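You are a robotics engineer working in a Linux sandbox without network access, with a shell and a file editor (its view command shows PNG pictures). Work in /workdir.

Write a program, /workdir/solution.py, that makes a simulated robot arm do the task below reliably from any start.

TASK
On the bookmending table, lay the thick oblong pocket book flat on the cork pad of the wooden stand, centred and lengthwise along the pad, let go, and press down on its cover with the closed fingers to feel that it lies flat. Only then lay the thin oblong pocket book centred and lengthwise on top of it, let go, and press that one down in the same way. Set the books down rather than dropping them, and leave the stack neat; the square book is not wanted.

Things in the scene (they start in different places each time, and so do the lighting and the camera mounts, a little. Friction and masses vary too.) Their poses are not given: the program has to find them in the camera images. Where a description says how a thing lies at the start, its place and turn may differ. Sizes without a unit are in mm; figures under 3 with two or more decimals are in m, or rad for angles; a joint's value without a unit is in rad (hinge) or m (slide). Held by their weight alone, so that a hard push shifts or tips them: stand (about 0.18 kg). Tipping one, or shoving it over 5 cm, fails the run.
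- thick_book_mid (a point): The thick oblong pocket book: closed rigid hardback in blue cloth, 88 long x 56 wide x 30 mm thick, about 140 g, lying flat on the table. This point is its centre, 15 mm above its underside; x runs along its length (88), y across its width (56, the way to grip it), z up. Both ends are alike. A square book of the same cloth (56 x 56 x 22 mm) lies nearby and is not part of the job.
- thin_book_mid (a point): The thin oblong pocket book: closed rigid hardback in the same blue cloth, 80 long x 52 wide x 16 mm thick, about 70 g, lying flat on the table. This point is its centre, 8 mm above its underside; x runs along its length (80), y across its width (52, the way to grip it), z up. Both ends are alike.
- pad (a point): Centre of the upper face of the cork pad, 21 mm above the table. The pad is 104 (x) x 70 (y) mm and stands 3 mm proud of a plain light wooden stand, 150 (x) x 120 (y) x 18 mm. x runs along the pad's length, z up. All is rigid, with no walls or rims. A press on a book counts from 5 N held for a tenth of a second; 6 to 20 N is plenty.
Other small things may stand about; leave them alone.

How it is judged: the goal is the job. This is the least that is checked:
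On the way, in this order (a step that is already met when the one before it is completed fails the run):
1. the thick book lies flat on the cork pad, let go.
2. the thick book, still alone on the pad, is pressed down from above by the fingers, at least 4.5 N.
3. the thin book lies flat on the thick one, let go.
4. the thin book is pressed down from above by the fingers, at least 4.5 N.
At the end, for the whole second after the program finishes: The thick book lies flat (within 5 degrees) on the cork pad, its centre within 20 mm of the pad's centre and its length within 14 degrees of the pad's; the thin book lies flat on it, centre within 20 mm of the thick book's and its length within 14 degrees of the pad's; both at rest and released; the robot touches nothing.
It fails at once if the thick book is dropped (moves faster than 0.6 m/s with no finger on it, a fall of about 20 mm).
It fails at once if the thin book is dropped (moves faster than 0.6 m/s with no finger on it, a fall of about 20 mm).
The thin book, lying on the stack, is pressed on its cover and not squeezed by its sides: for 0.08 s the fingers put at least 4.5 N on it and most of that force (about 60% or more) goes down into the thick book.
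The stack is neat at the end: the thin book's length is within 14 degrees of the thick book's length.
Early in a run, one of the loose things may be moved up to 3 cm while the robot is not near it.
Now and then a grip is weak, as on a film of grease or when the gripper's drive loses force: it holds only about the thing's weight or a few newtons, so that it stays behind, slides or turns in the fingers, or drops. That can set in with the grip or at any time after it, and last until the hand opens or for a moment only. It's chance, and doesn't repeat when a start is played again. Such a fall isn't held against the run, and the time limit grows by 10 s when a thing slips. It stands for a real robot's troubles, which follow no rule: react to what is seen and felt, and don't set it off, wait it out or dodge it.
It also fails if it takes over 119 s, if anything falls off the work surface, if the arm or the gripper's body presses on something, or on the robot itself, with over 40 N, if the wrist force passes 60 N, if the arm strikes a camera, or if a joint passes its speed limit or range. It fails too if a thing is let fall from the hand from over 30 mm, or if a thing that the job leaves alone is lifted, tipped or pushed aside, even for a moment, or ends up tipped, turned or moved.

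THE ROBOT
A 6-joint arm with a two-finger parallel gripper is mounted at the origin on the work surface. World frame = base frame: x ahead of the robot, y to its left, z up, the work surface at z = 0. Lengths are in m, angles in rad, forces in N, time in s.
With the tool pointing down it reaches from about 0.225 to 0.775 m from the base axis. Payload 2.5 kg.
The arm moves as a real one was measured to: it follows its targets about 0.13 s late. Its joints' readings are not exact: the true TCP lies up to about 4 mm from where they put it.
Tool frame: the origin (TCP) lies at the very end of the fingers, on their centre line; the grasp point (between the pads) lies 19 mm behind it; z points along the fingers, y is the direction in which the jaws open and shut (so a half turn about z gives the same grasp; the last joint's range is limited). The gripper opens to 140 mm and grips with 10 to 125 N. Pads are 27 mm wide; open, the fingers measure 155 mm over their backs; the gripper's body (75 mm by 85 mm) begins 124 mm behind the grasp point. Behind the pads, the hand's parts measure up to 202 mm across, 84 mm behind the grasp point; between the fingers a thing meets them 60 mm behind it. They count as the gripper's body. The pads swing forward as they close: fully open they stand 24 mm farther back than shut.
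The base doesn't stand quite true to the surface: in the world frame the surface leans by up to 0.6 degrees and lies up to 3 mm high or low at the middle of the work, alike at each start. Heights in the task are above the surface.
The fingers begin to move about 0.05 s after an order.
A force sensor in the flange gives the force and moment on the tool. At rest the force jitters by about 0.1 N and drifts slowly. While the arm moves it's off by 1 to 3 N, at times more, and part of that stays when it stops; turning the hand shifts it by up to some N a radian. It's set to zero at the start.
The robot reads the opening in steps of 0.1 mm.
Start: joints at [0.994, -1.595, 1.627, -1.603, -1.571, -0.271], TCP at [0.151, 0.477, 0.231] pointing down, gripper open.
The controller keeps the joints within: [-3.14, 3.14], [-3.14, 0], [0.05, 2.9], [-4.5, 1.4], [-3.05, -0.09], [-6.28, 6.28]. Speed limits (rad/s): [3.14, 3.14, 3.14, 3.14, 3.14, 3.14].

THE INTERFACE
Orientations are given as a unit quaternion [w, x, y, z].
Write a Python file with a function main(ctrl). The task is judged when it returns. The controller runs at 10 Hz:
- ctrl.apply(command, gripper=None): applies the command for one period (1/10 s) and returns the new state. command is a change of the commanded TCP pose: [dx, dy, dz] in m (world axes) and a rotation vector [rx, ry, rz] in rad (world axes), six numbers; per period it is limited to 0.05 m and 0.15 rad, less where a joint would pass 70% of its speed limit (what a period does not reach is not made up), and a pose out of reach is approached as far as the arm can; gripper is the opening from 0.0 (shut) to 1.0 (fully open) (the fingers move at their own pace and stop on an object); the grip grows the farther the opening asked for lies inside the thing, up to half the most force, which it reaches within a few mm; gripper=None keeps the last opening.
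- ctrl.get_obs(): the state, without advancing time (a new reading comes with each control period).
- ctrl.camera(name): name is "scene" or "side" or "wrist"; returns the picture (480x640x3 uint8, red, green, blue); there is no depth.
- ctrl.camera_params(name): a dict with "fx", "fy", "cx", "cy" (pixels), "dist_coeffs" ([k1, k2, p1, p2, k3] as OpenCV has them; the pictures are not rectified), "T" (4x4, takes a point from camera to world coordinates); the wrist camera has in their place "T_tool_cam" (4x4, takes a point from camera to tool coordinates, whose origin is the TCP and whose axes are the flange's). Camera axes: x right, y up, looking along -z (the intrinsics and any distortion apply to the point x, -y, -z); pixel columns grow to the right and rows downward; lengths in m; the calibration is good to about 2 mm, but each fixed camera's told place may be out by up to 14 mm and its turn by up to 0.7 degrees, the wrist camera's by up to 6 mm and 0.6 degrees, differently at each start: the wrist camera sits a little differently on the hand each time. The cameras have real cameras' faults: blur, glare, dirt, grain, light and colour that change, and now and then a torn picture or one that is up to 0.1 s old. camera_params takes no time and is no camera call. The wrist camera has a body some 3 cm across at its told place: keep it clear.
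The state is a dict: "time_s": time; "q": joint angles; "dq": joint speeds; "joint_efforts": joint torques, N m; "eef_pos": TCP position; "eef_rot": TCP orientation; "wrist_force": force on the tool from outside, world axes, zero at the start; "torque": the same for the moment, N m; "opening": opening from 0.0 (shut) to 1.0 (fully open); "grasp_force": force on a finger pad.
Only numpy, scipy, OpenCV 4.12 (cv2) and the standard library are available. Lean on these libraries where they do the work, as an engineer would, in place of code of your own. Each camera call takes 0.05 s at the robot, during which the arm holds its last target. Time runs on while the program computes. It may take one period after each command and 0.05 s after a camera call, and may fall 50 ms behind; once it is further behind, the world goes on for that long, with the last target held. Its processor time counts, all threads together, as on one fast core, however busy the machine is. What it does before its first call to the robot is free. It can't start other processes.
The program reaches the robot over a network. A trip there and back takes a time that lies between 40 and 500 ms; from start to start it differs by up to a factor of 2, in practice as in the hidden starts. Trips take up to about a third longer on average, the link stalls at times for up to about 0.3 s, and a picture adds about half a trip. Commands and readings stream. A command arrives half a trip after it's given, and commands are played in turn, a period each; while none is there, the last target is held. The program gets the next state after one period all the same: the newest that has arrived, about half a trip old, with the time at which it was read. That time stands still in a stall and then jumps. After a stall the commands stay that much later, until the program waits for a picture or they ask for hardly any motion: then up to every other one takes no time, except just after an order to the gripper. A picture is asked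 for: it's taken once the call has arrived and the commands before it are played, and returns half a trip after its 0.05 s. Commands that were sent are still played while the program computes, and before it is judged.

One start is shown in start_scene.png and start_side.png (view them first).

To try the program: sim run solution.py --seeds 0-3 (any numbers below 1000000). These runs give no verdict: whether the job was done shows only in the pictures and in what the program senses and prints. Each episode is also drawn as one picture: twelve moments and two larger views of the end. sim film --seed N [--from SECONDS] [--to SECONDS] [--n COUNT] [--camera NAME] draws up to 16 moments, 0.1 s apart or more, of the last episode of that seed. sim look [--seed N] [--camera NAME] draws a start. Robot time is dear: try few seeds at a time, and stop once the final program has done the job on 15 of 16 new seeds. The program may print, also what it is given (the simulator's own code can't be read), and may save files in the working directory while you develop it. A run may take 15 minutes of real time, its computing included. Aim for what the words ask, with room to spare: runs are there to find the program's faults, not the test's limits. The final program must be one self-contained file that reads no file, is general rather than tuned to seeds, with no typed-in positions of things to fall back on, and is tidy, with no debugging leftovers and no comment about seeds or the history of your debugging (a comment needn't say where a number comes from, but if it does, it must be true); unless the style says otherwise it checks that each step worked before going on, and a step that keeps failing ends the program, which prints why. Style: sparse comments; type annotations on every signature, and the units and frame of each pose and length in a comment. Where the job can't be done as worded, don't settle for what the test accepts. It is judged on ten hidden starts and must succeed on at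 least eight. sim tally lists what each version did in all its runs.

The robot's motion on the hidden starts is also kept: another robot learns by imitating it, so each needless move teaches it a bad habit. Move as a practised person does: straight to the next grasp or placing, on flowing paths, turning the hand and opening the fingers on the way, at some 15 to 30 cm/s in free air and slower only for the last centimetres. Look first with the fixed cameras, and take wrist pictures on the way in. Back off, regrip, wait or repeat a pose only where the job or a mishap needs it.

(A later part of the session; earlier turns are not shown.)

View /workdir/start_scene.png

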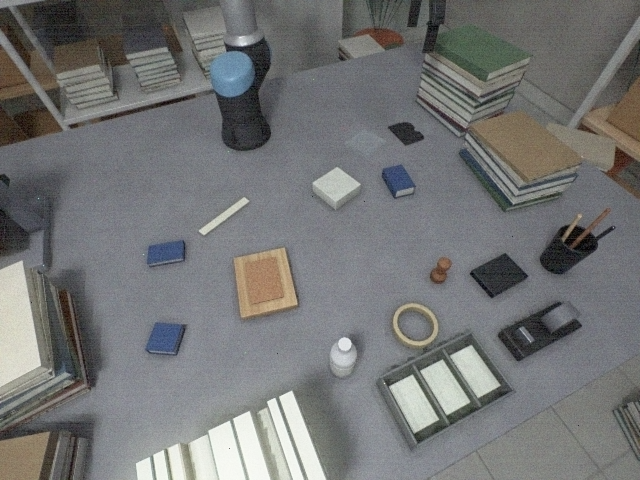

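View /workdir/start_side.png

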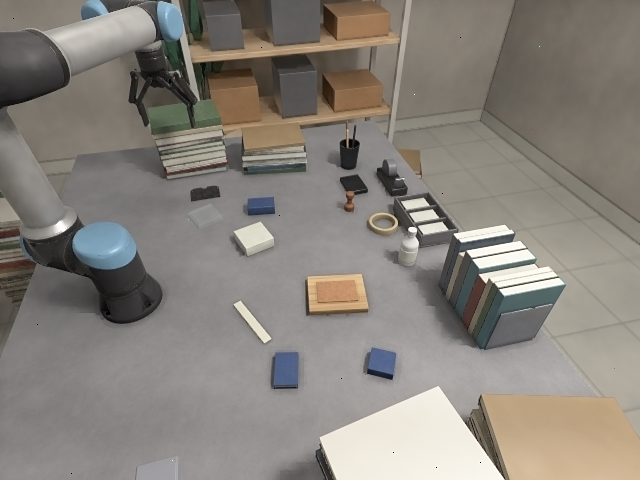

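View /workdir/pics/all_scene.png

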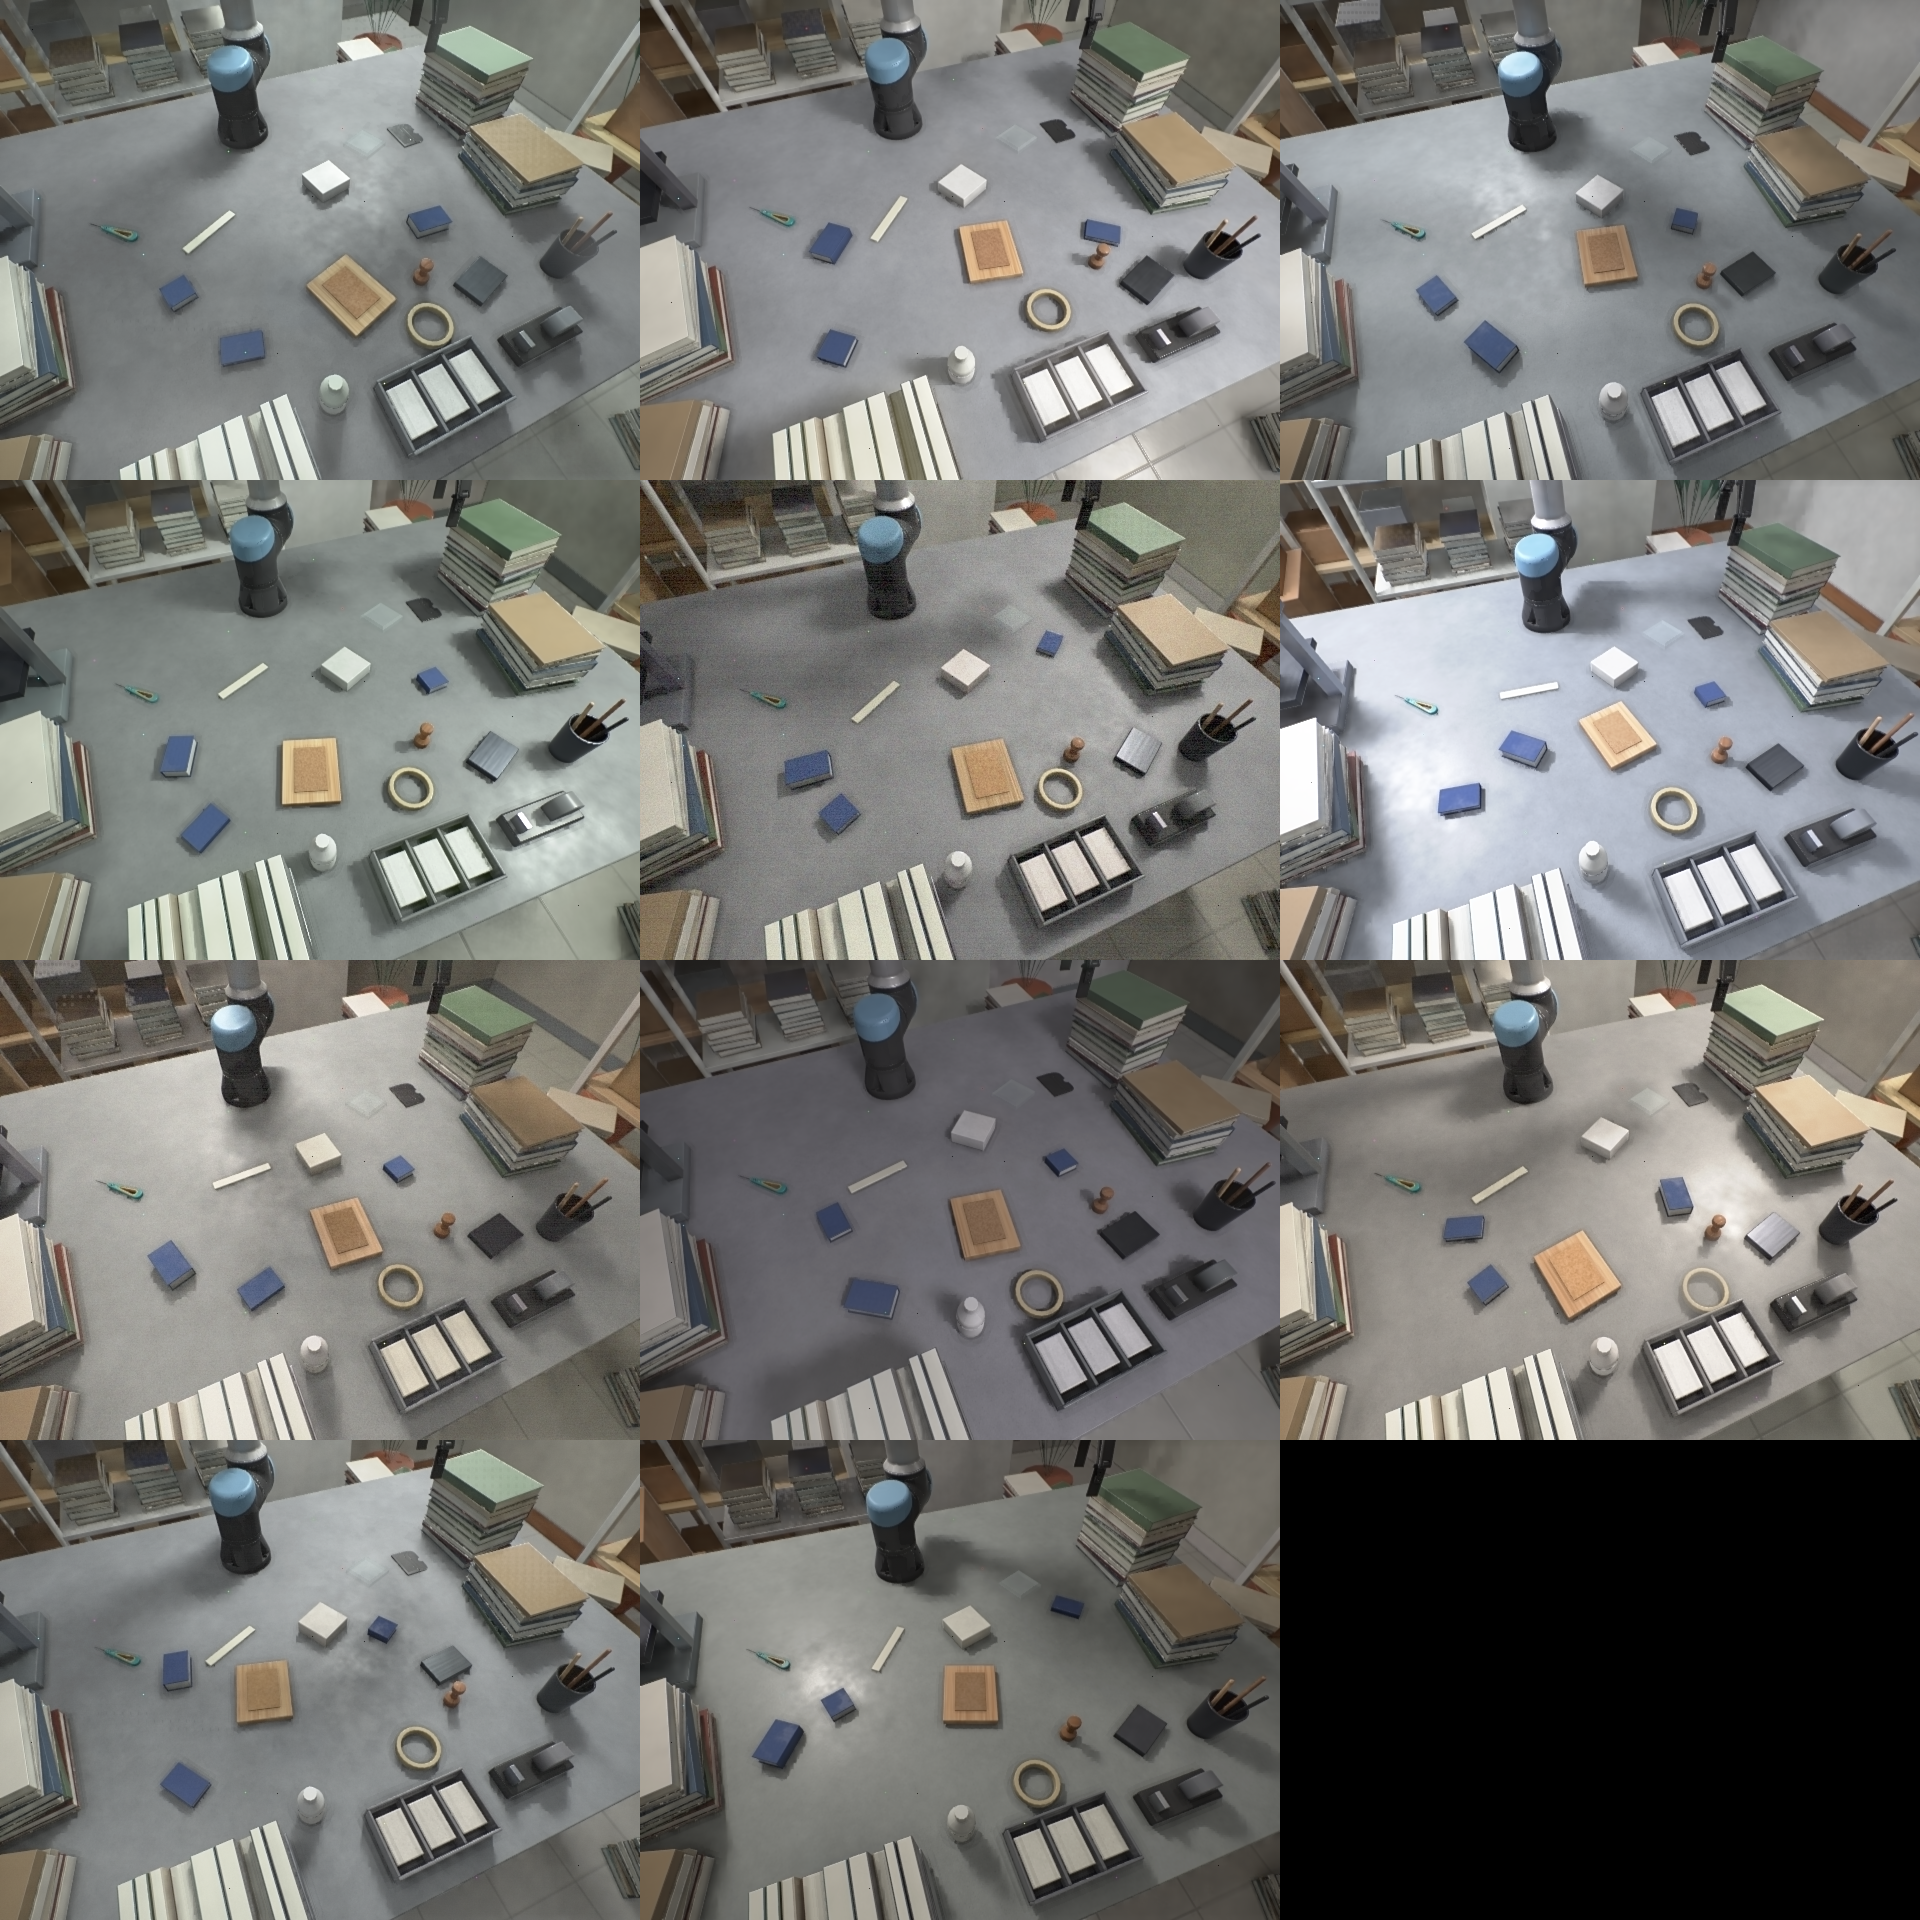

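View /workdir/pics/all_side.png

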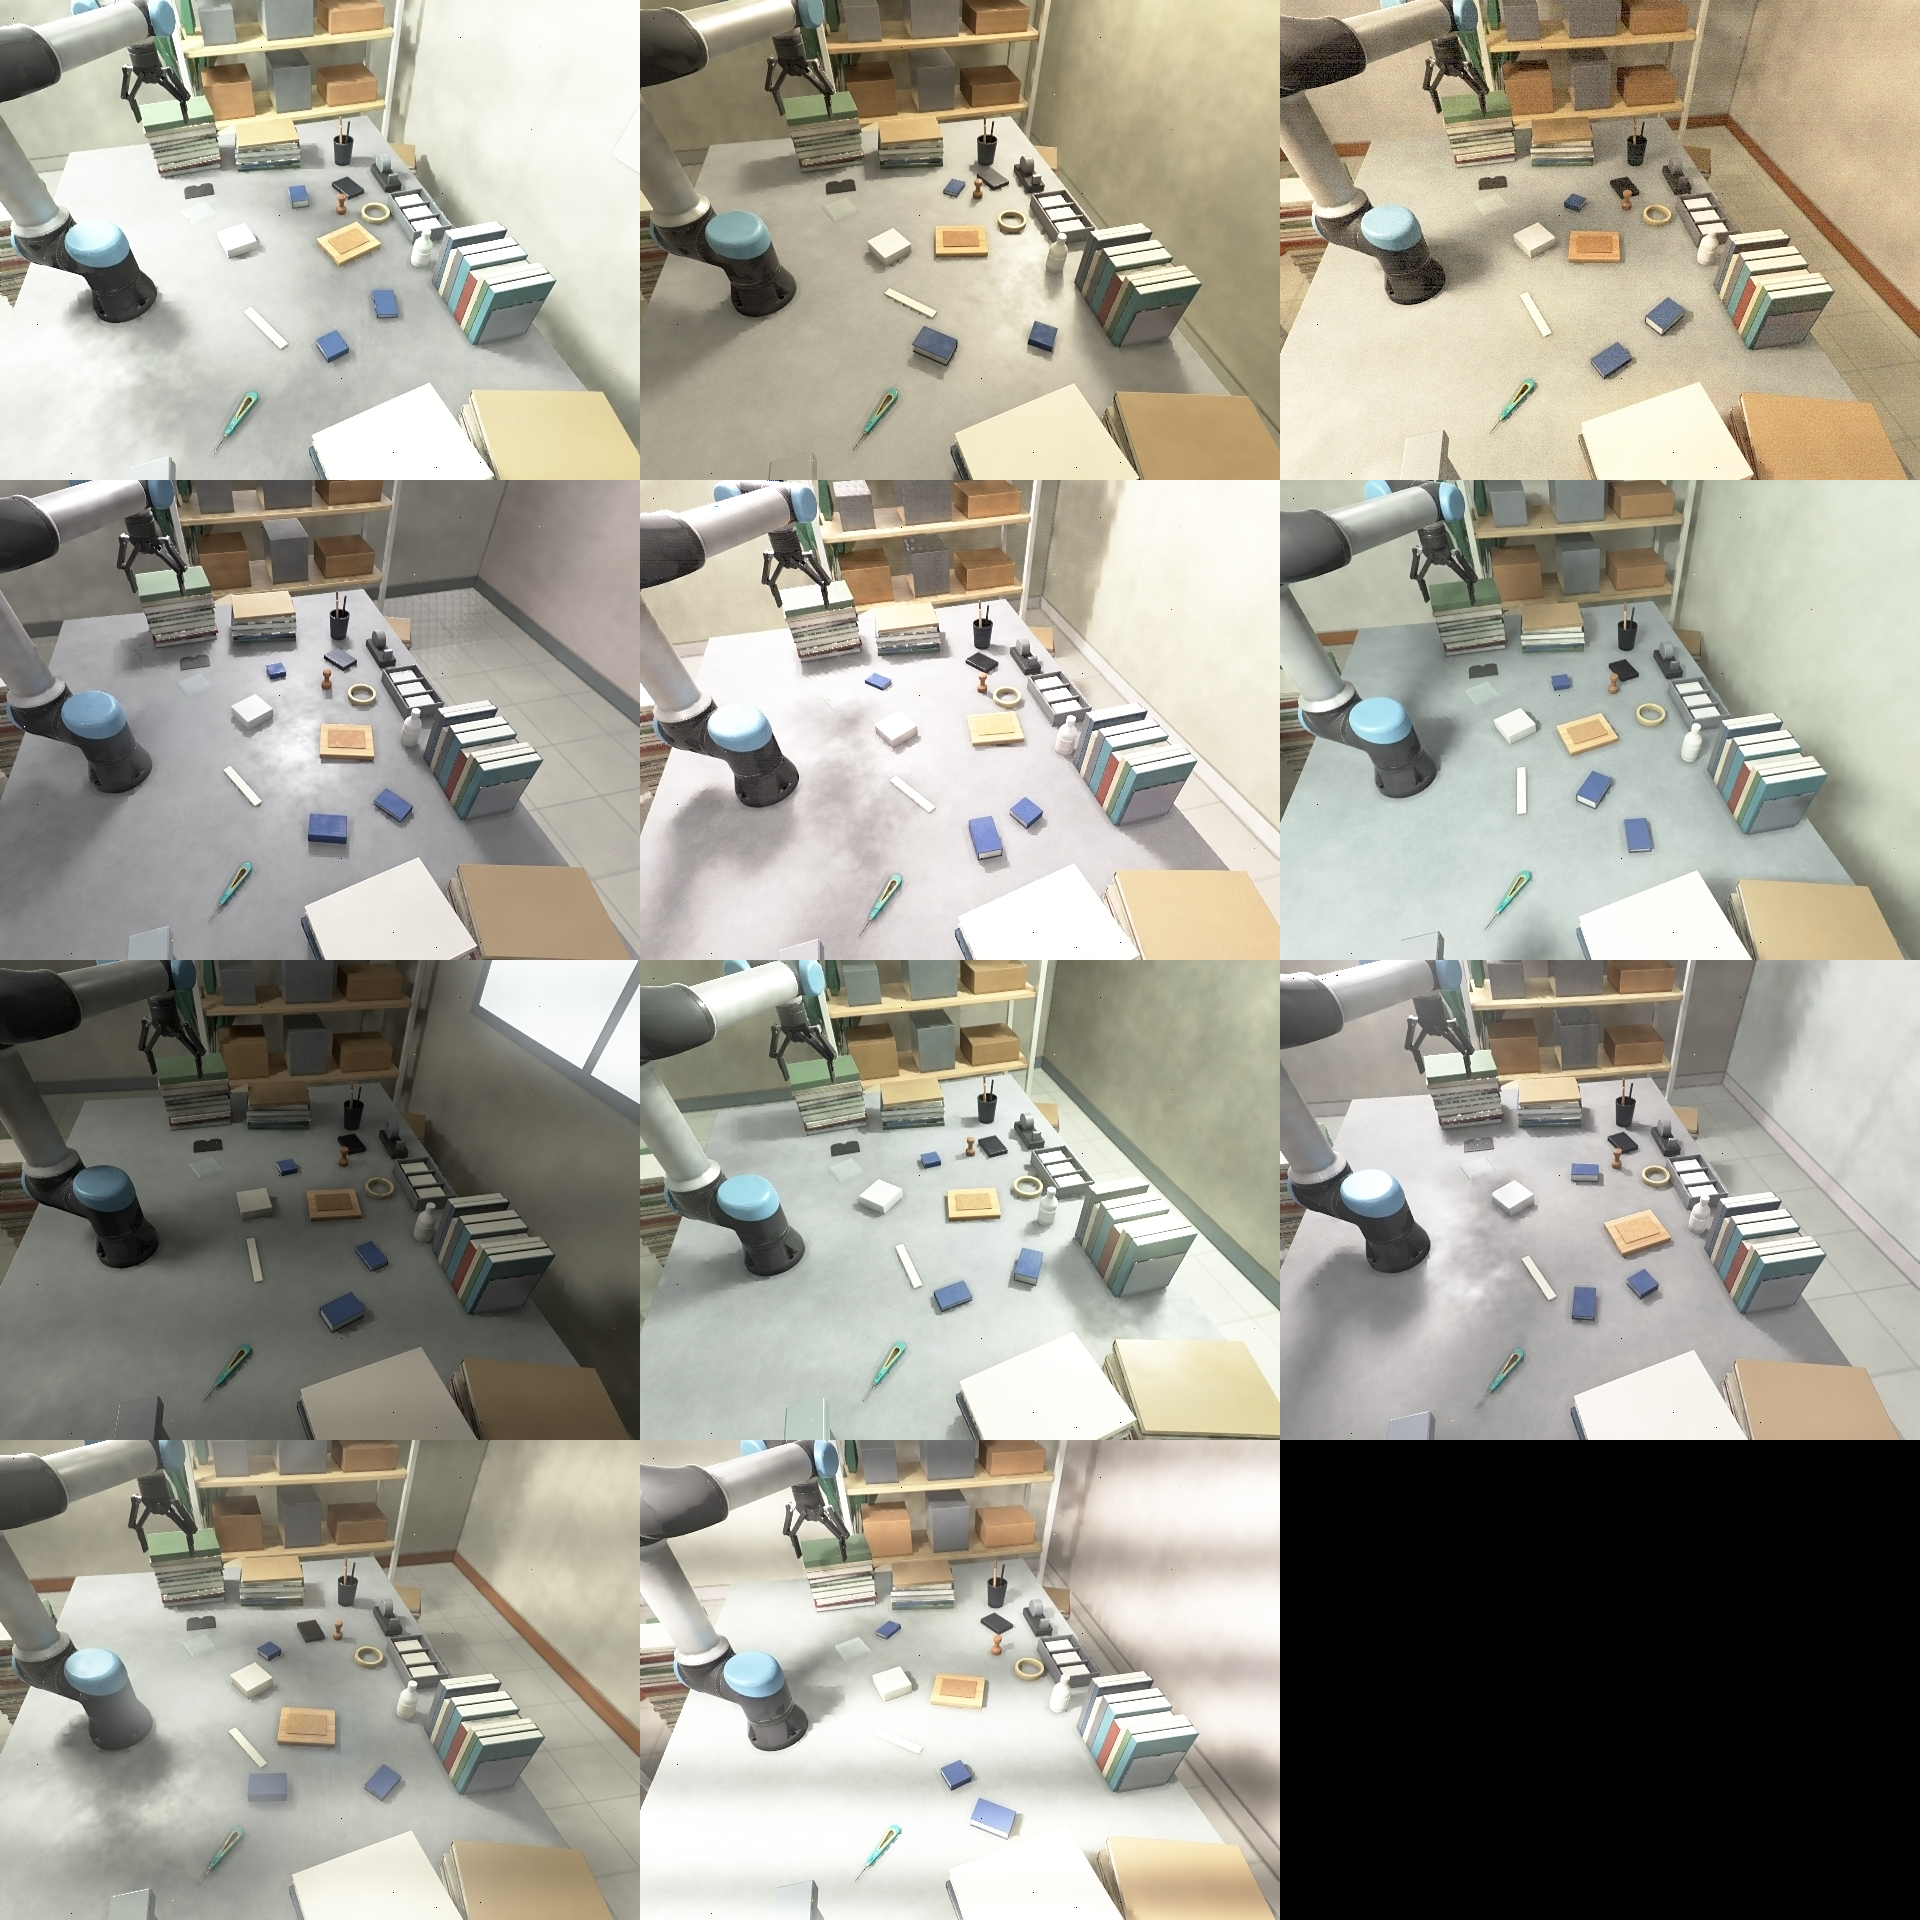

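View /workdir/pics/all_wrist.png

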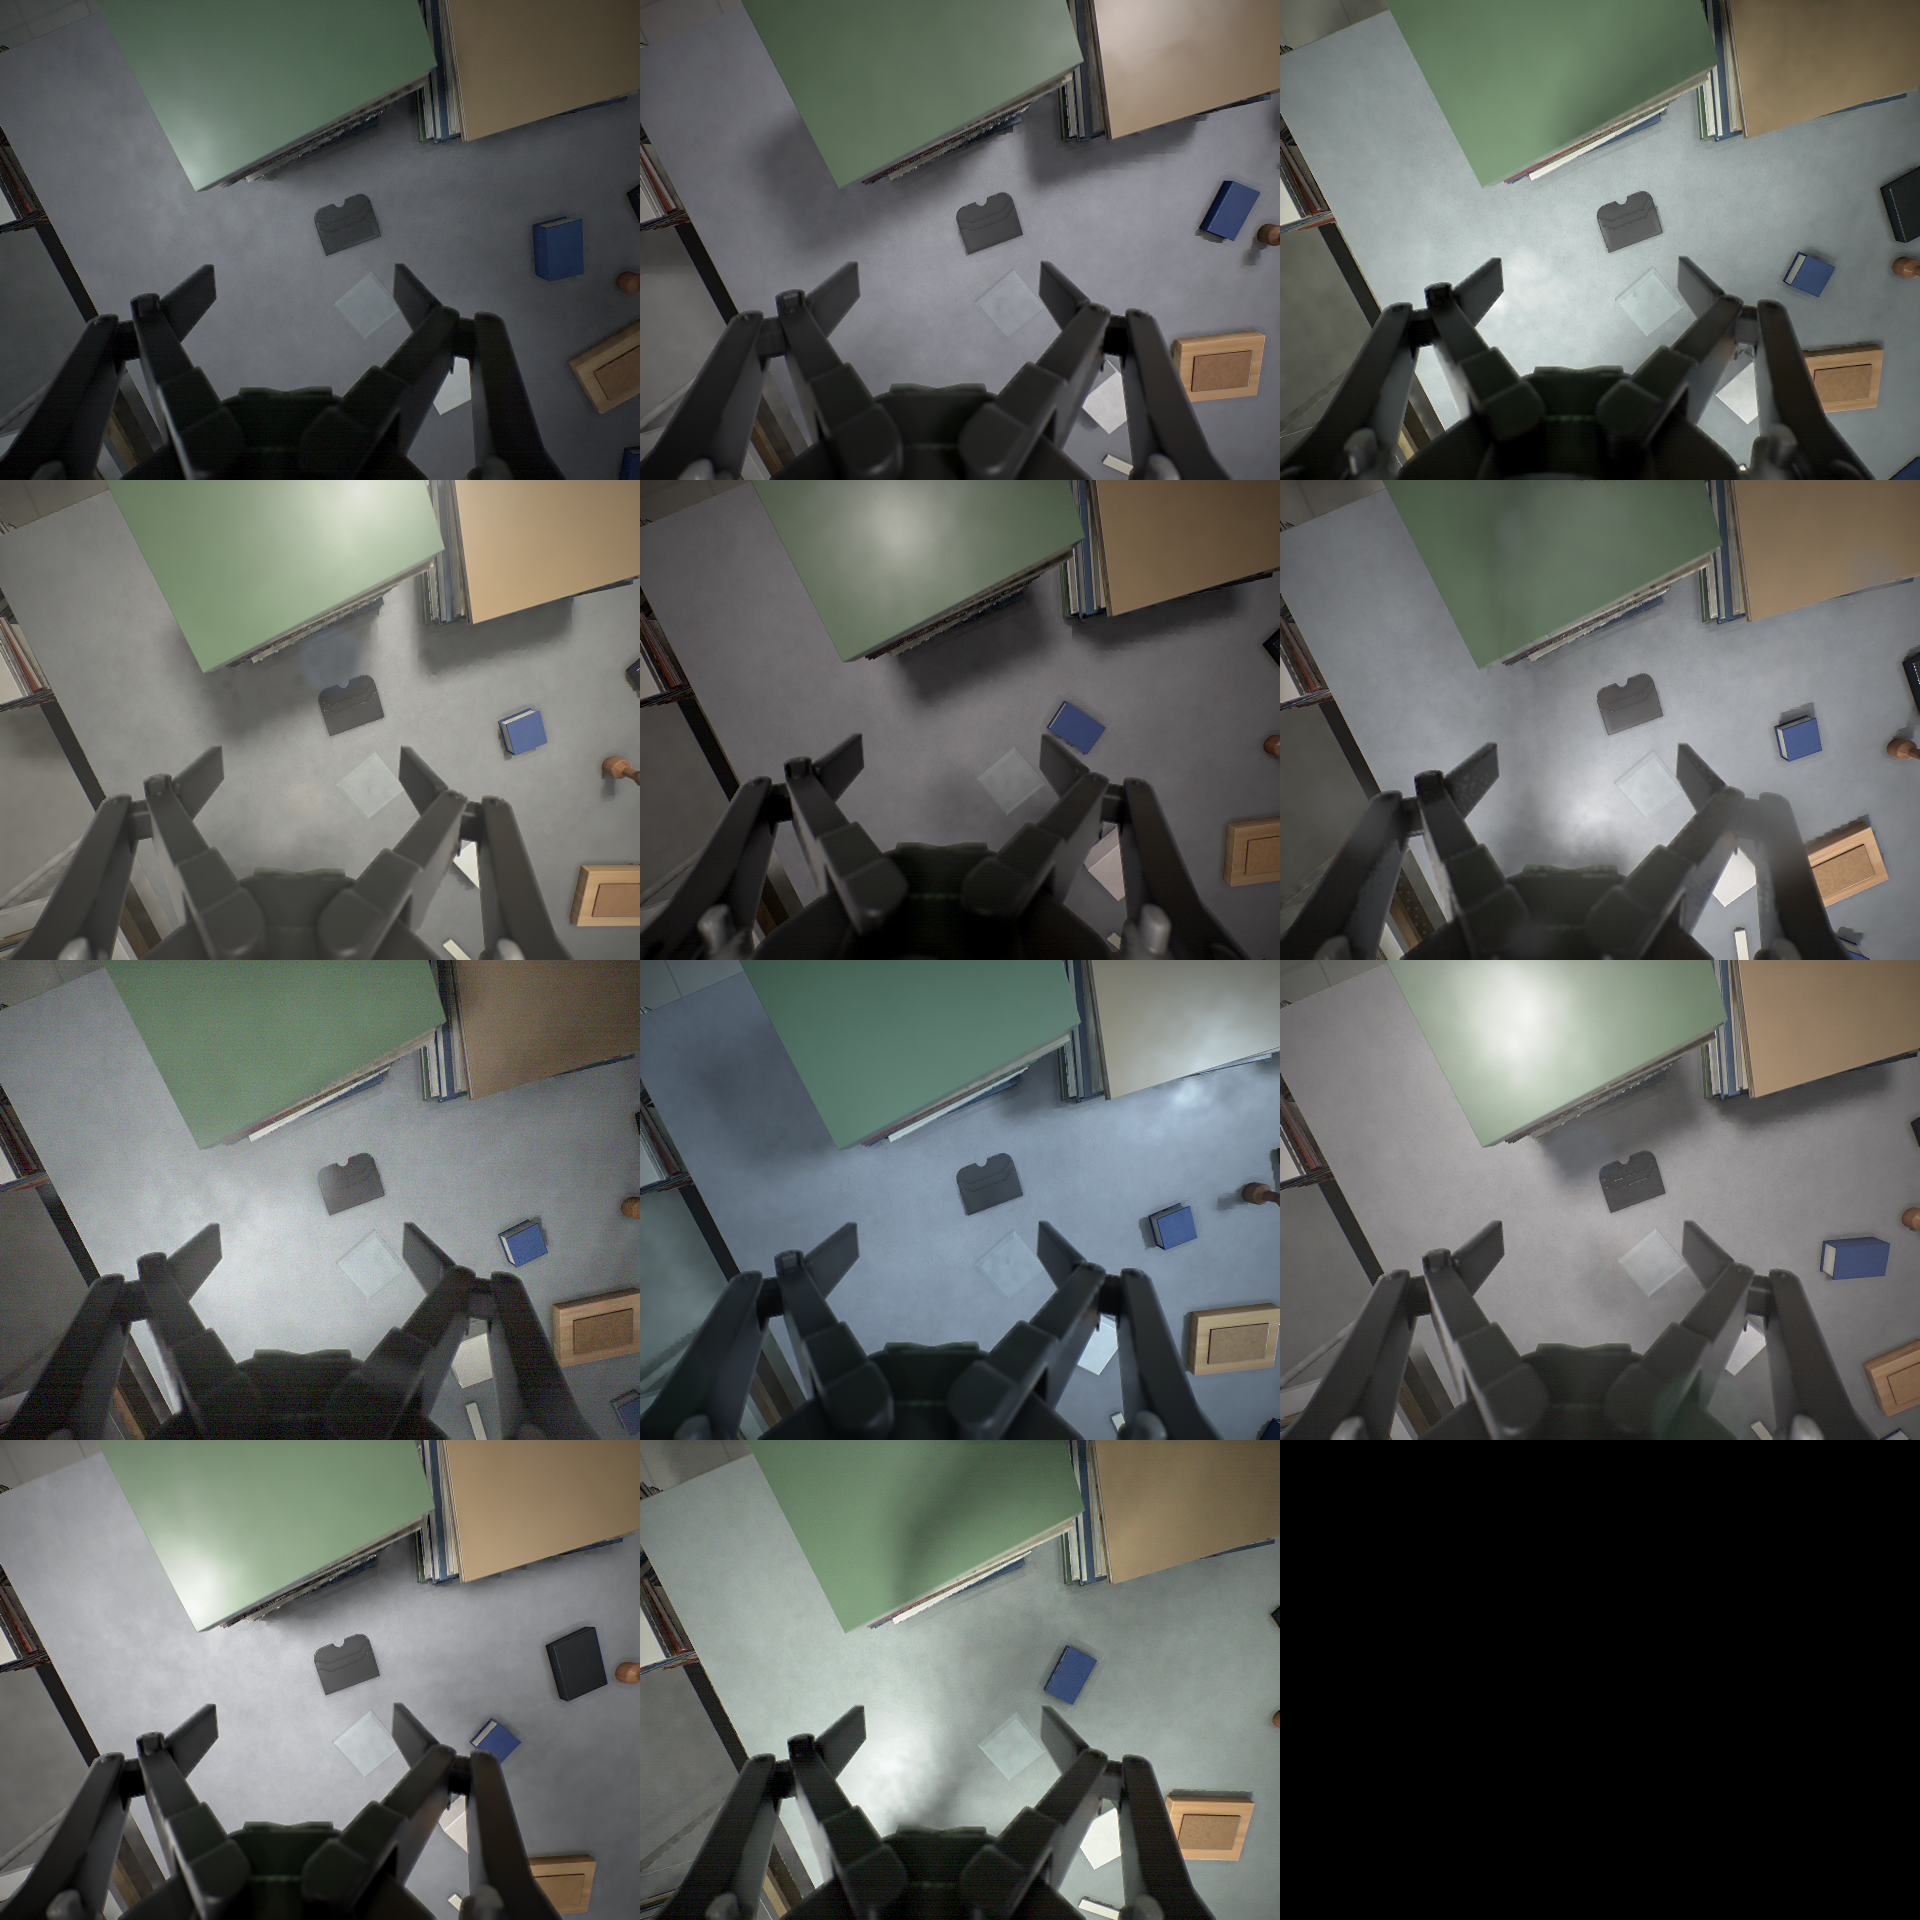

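```bash
cd /workdir; cat > dev1.py <<'E'
import pickle,glob,cv2,numpy as np
D=[pickle.load(open(f,'rb')) for f in sorted(glob.glob('data/s*.pkl'))]
def ortho(im,p,z=0.02,res=0.002):
    xs=np.arange(0.1,0.9,res); ys=np.arange(0.55,-0.55,-res)
    X,Y=np.meshgrid(xs,ys); P=np.stack([X,Y,np.full_like(X,z)],-1).reshape(-1,3)
    T=p['T']; c=(P-T[:3,3])@T[:3,:3]*[1,-1,-1]
    x=c[:,:2]/c[:,2:]; x=x*(1+p['dist_coeffs'][0]*(x**2).sum(1,keepdims=True))
    uv=(x*[p['fx'],p['fy']]+[p['cx'],p['cy']]).reshape(*X.shape,2).astype('f4')
    return cv2.remap(im,uv,None,cv2.INTER_LINEAR)
rows=[]
for k in (1,4,9,10):
    d=D[k]; a=ortho(d['scene'],d['scene_p']); b=ortho(d['side'],d['side_p'])
    def chroma(im):
        l=np.log(cv2.GaussianBlur(im.astype('f4'),(0,0),1)+10); s=l[...,2]-l[...,0]; s-=np.median(s)
        return np.repeat(np.clip(128+s*160,0,255).astype('u1')[...,None],3,2)
    rows.append(np.hstack([a,b,chroma(a),chroma(b)]))
cv2.imwrite('pics/o.png',np.vstack(rows)[...,::-1])
E
python3 dev1.py
```

View /workdir/pics/o.png

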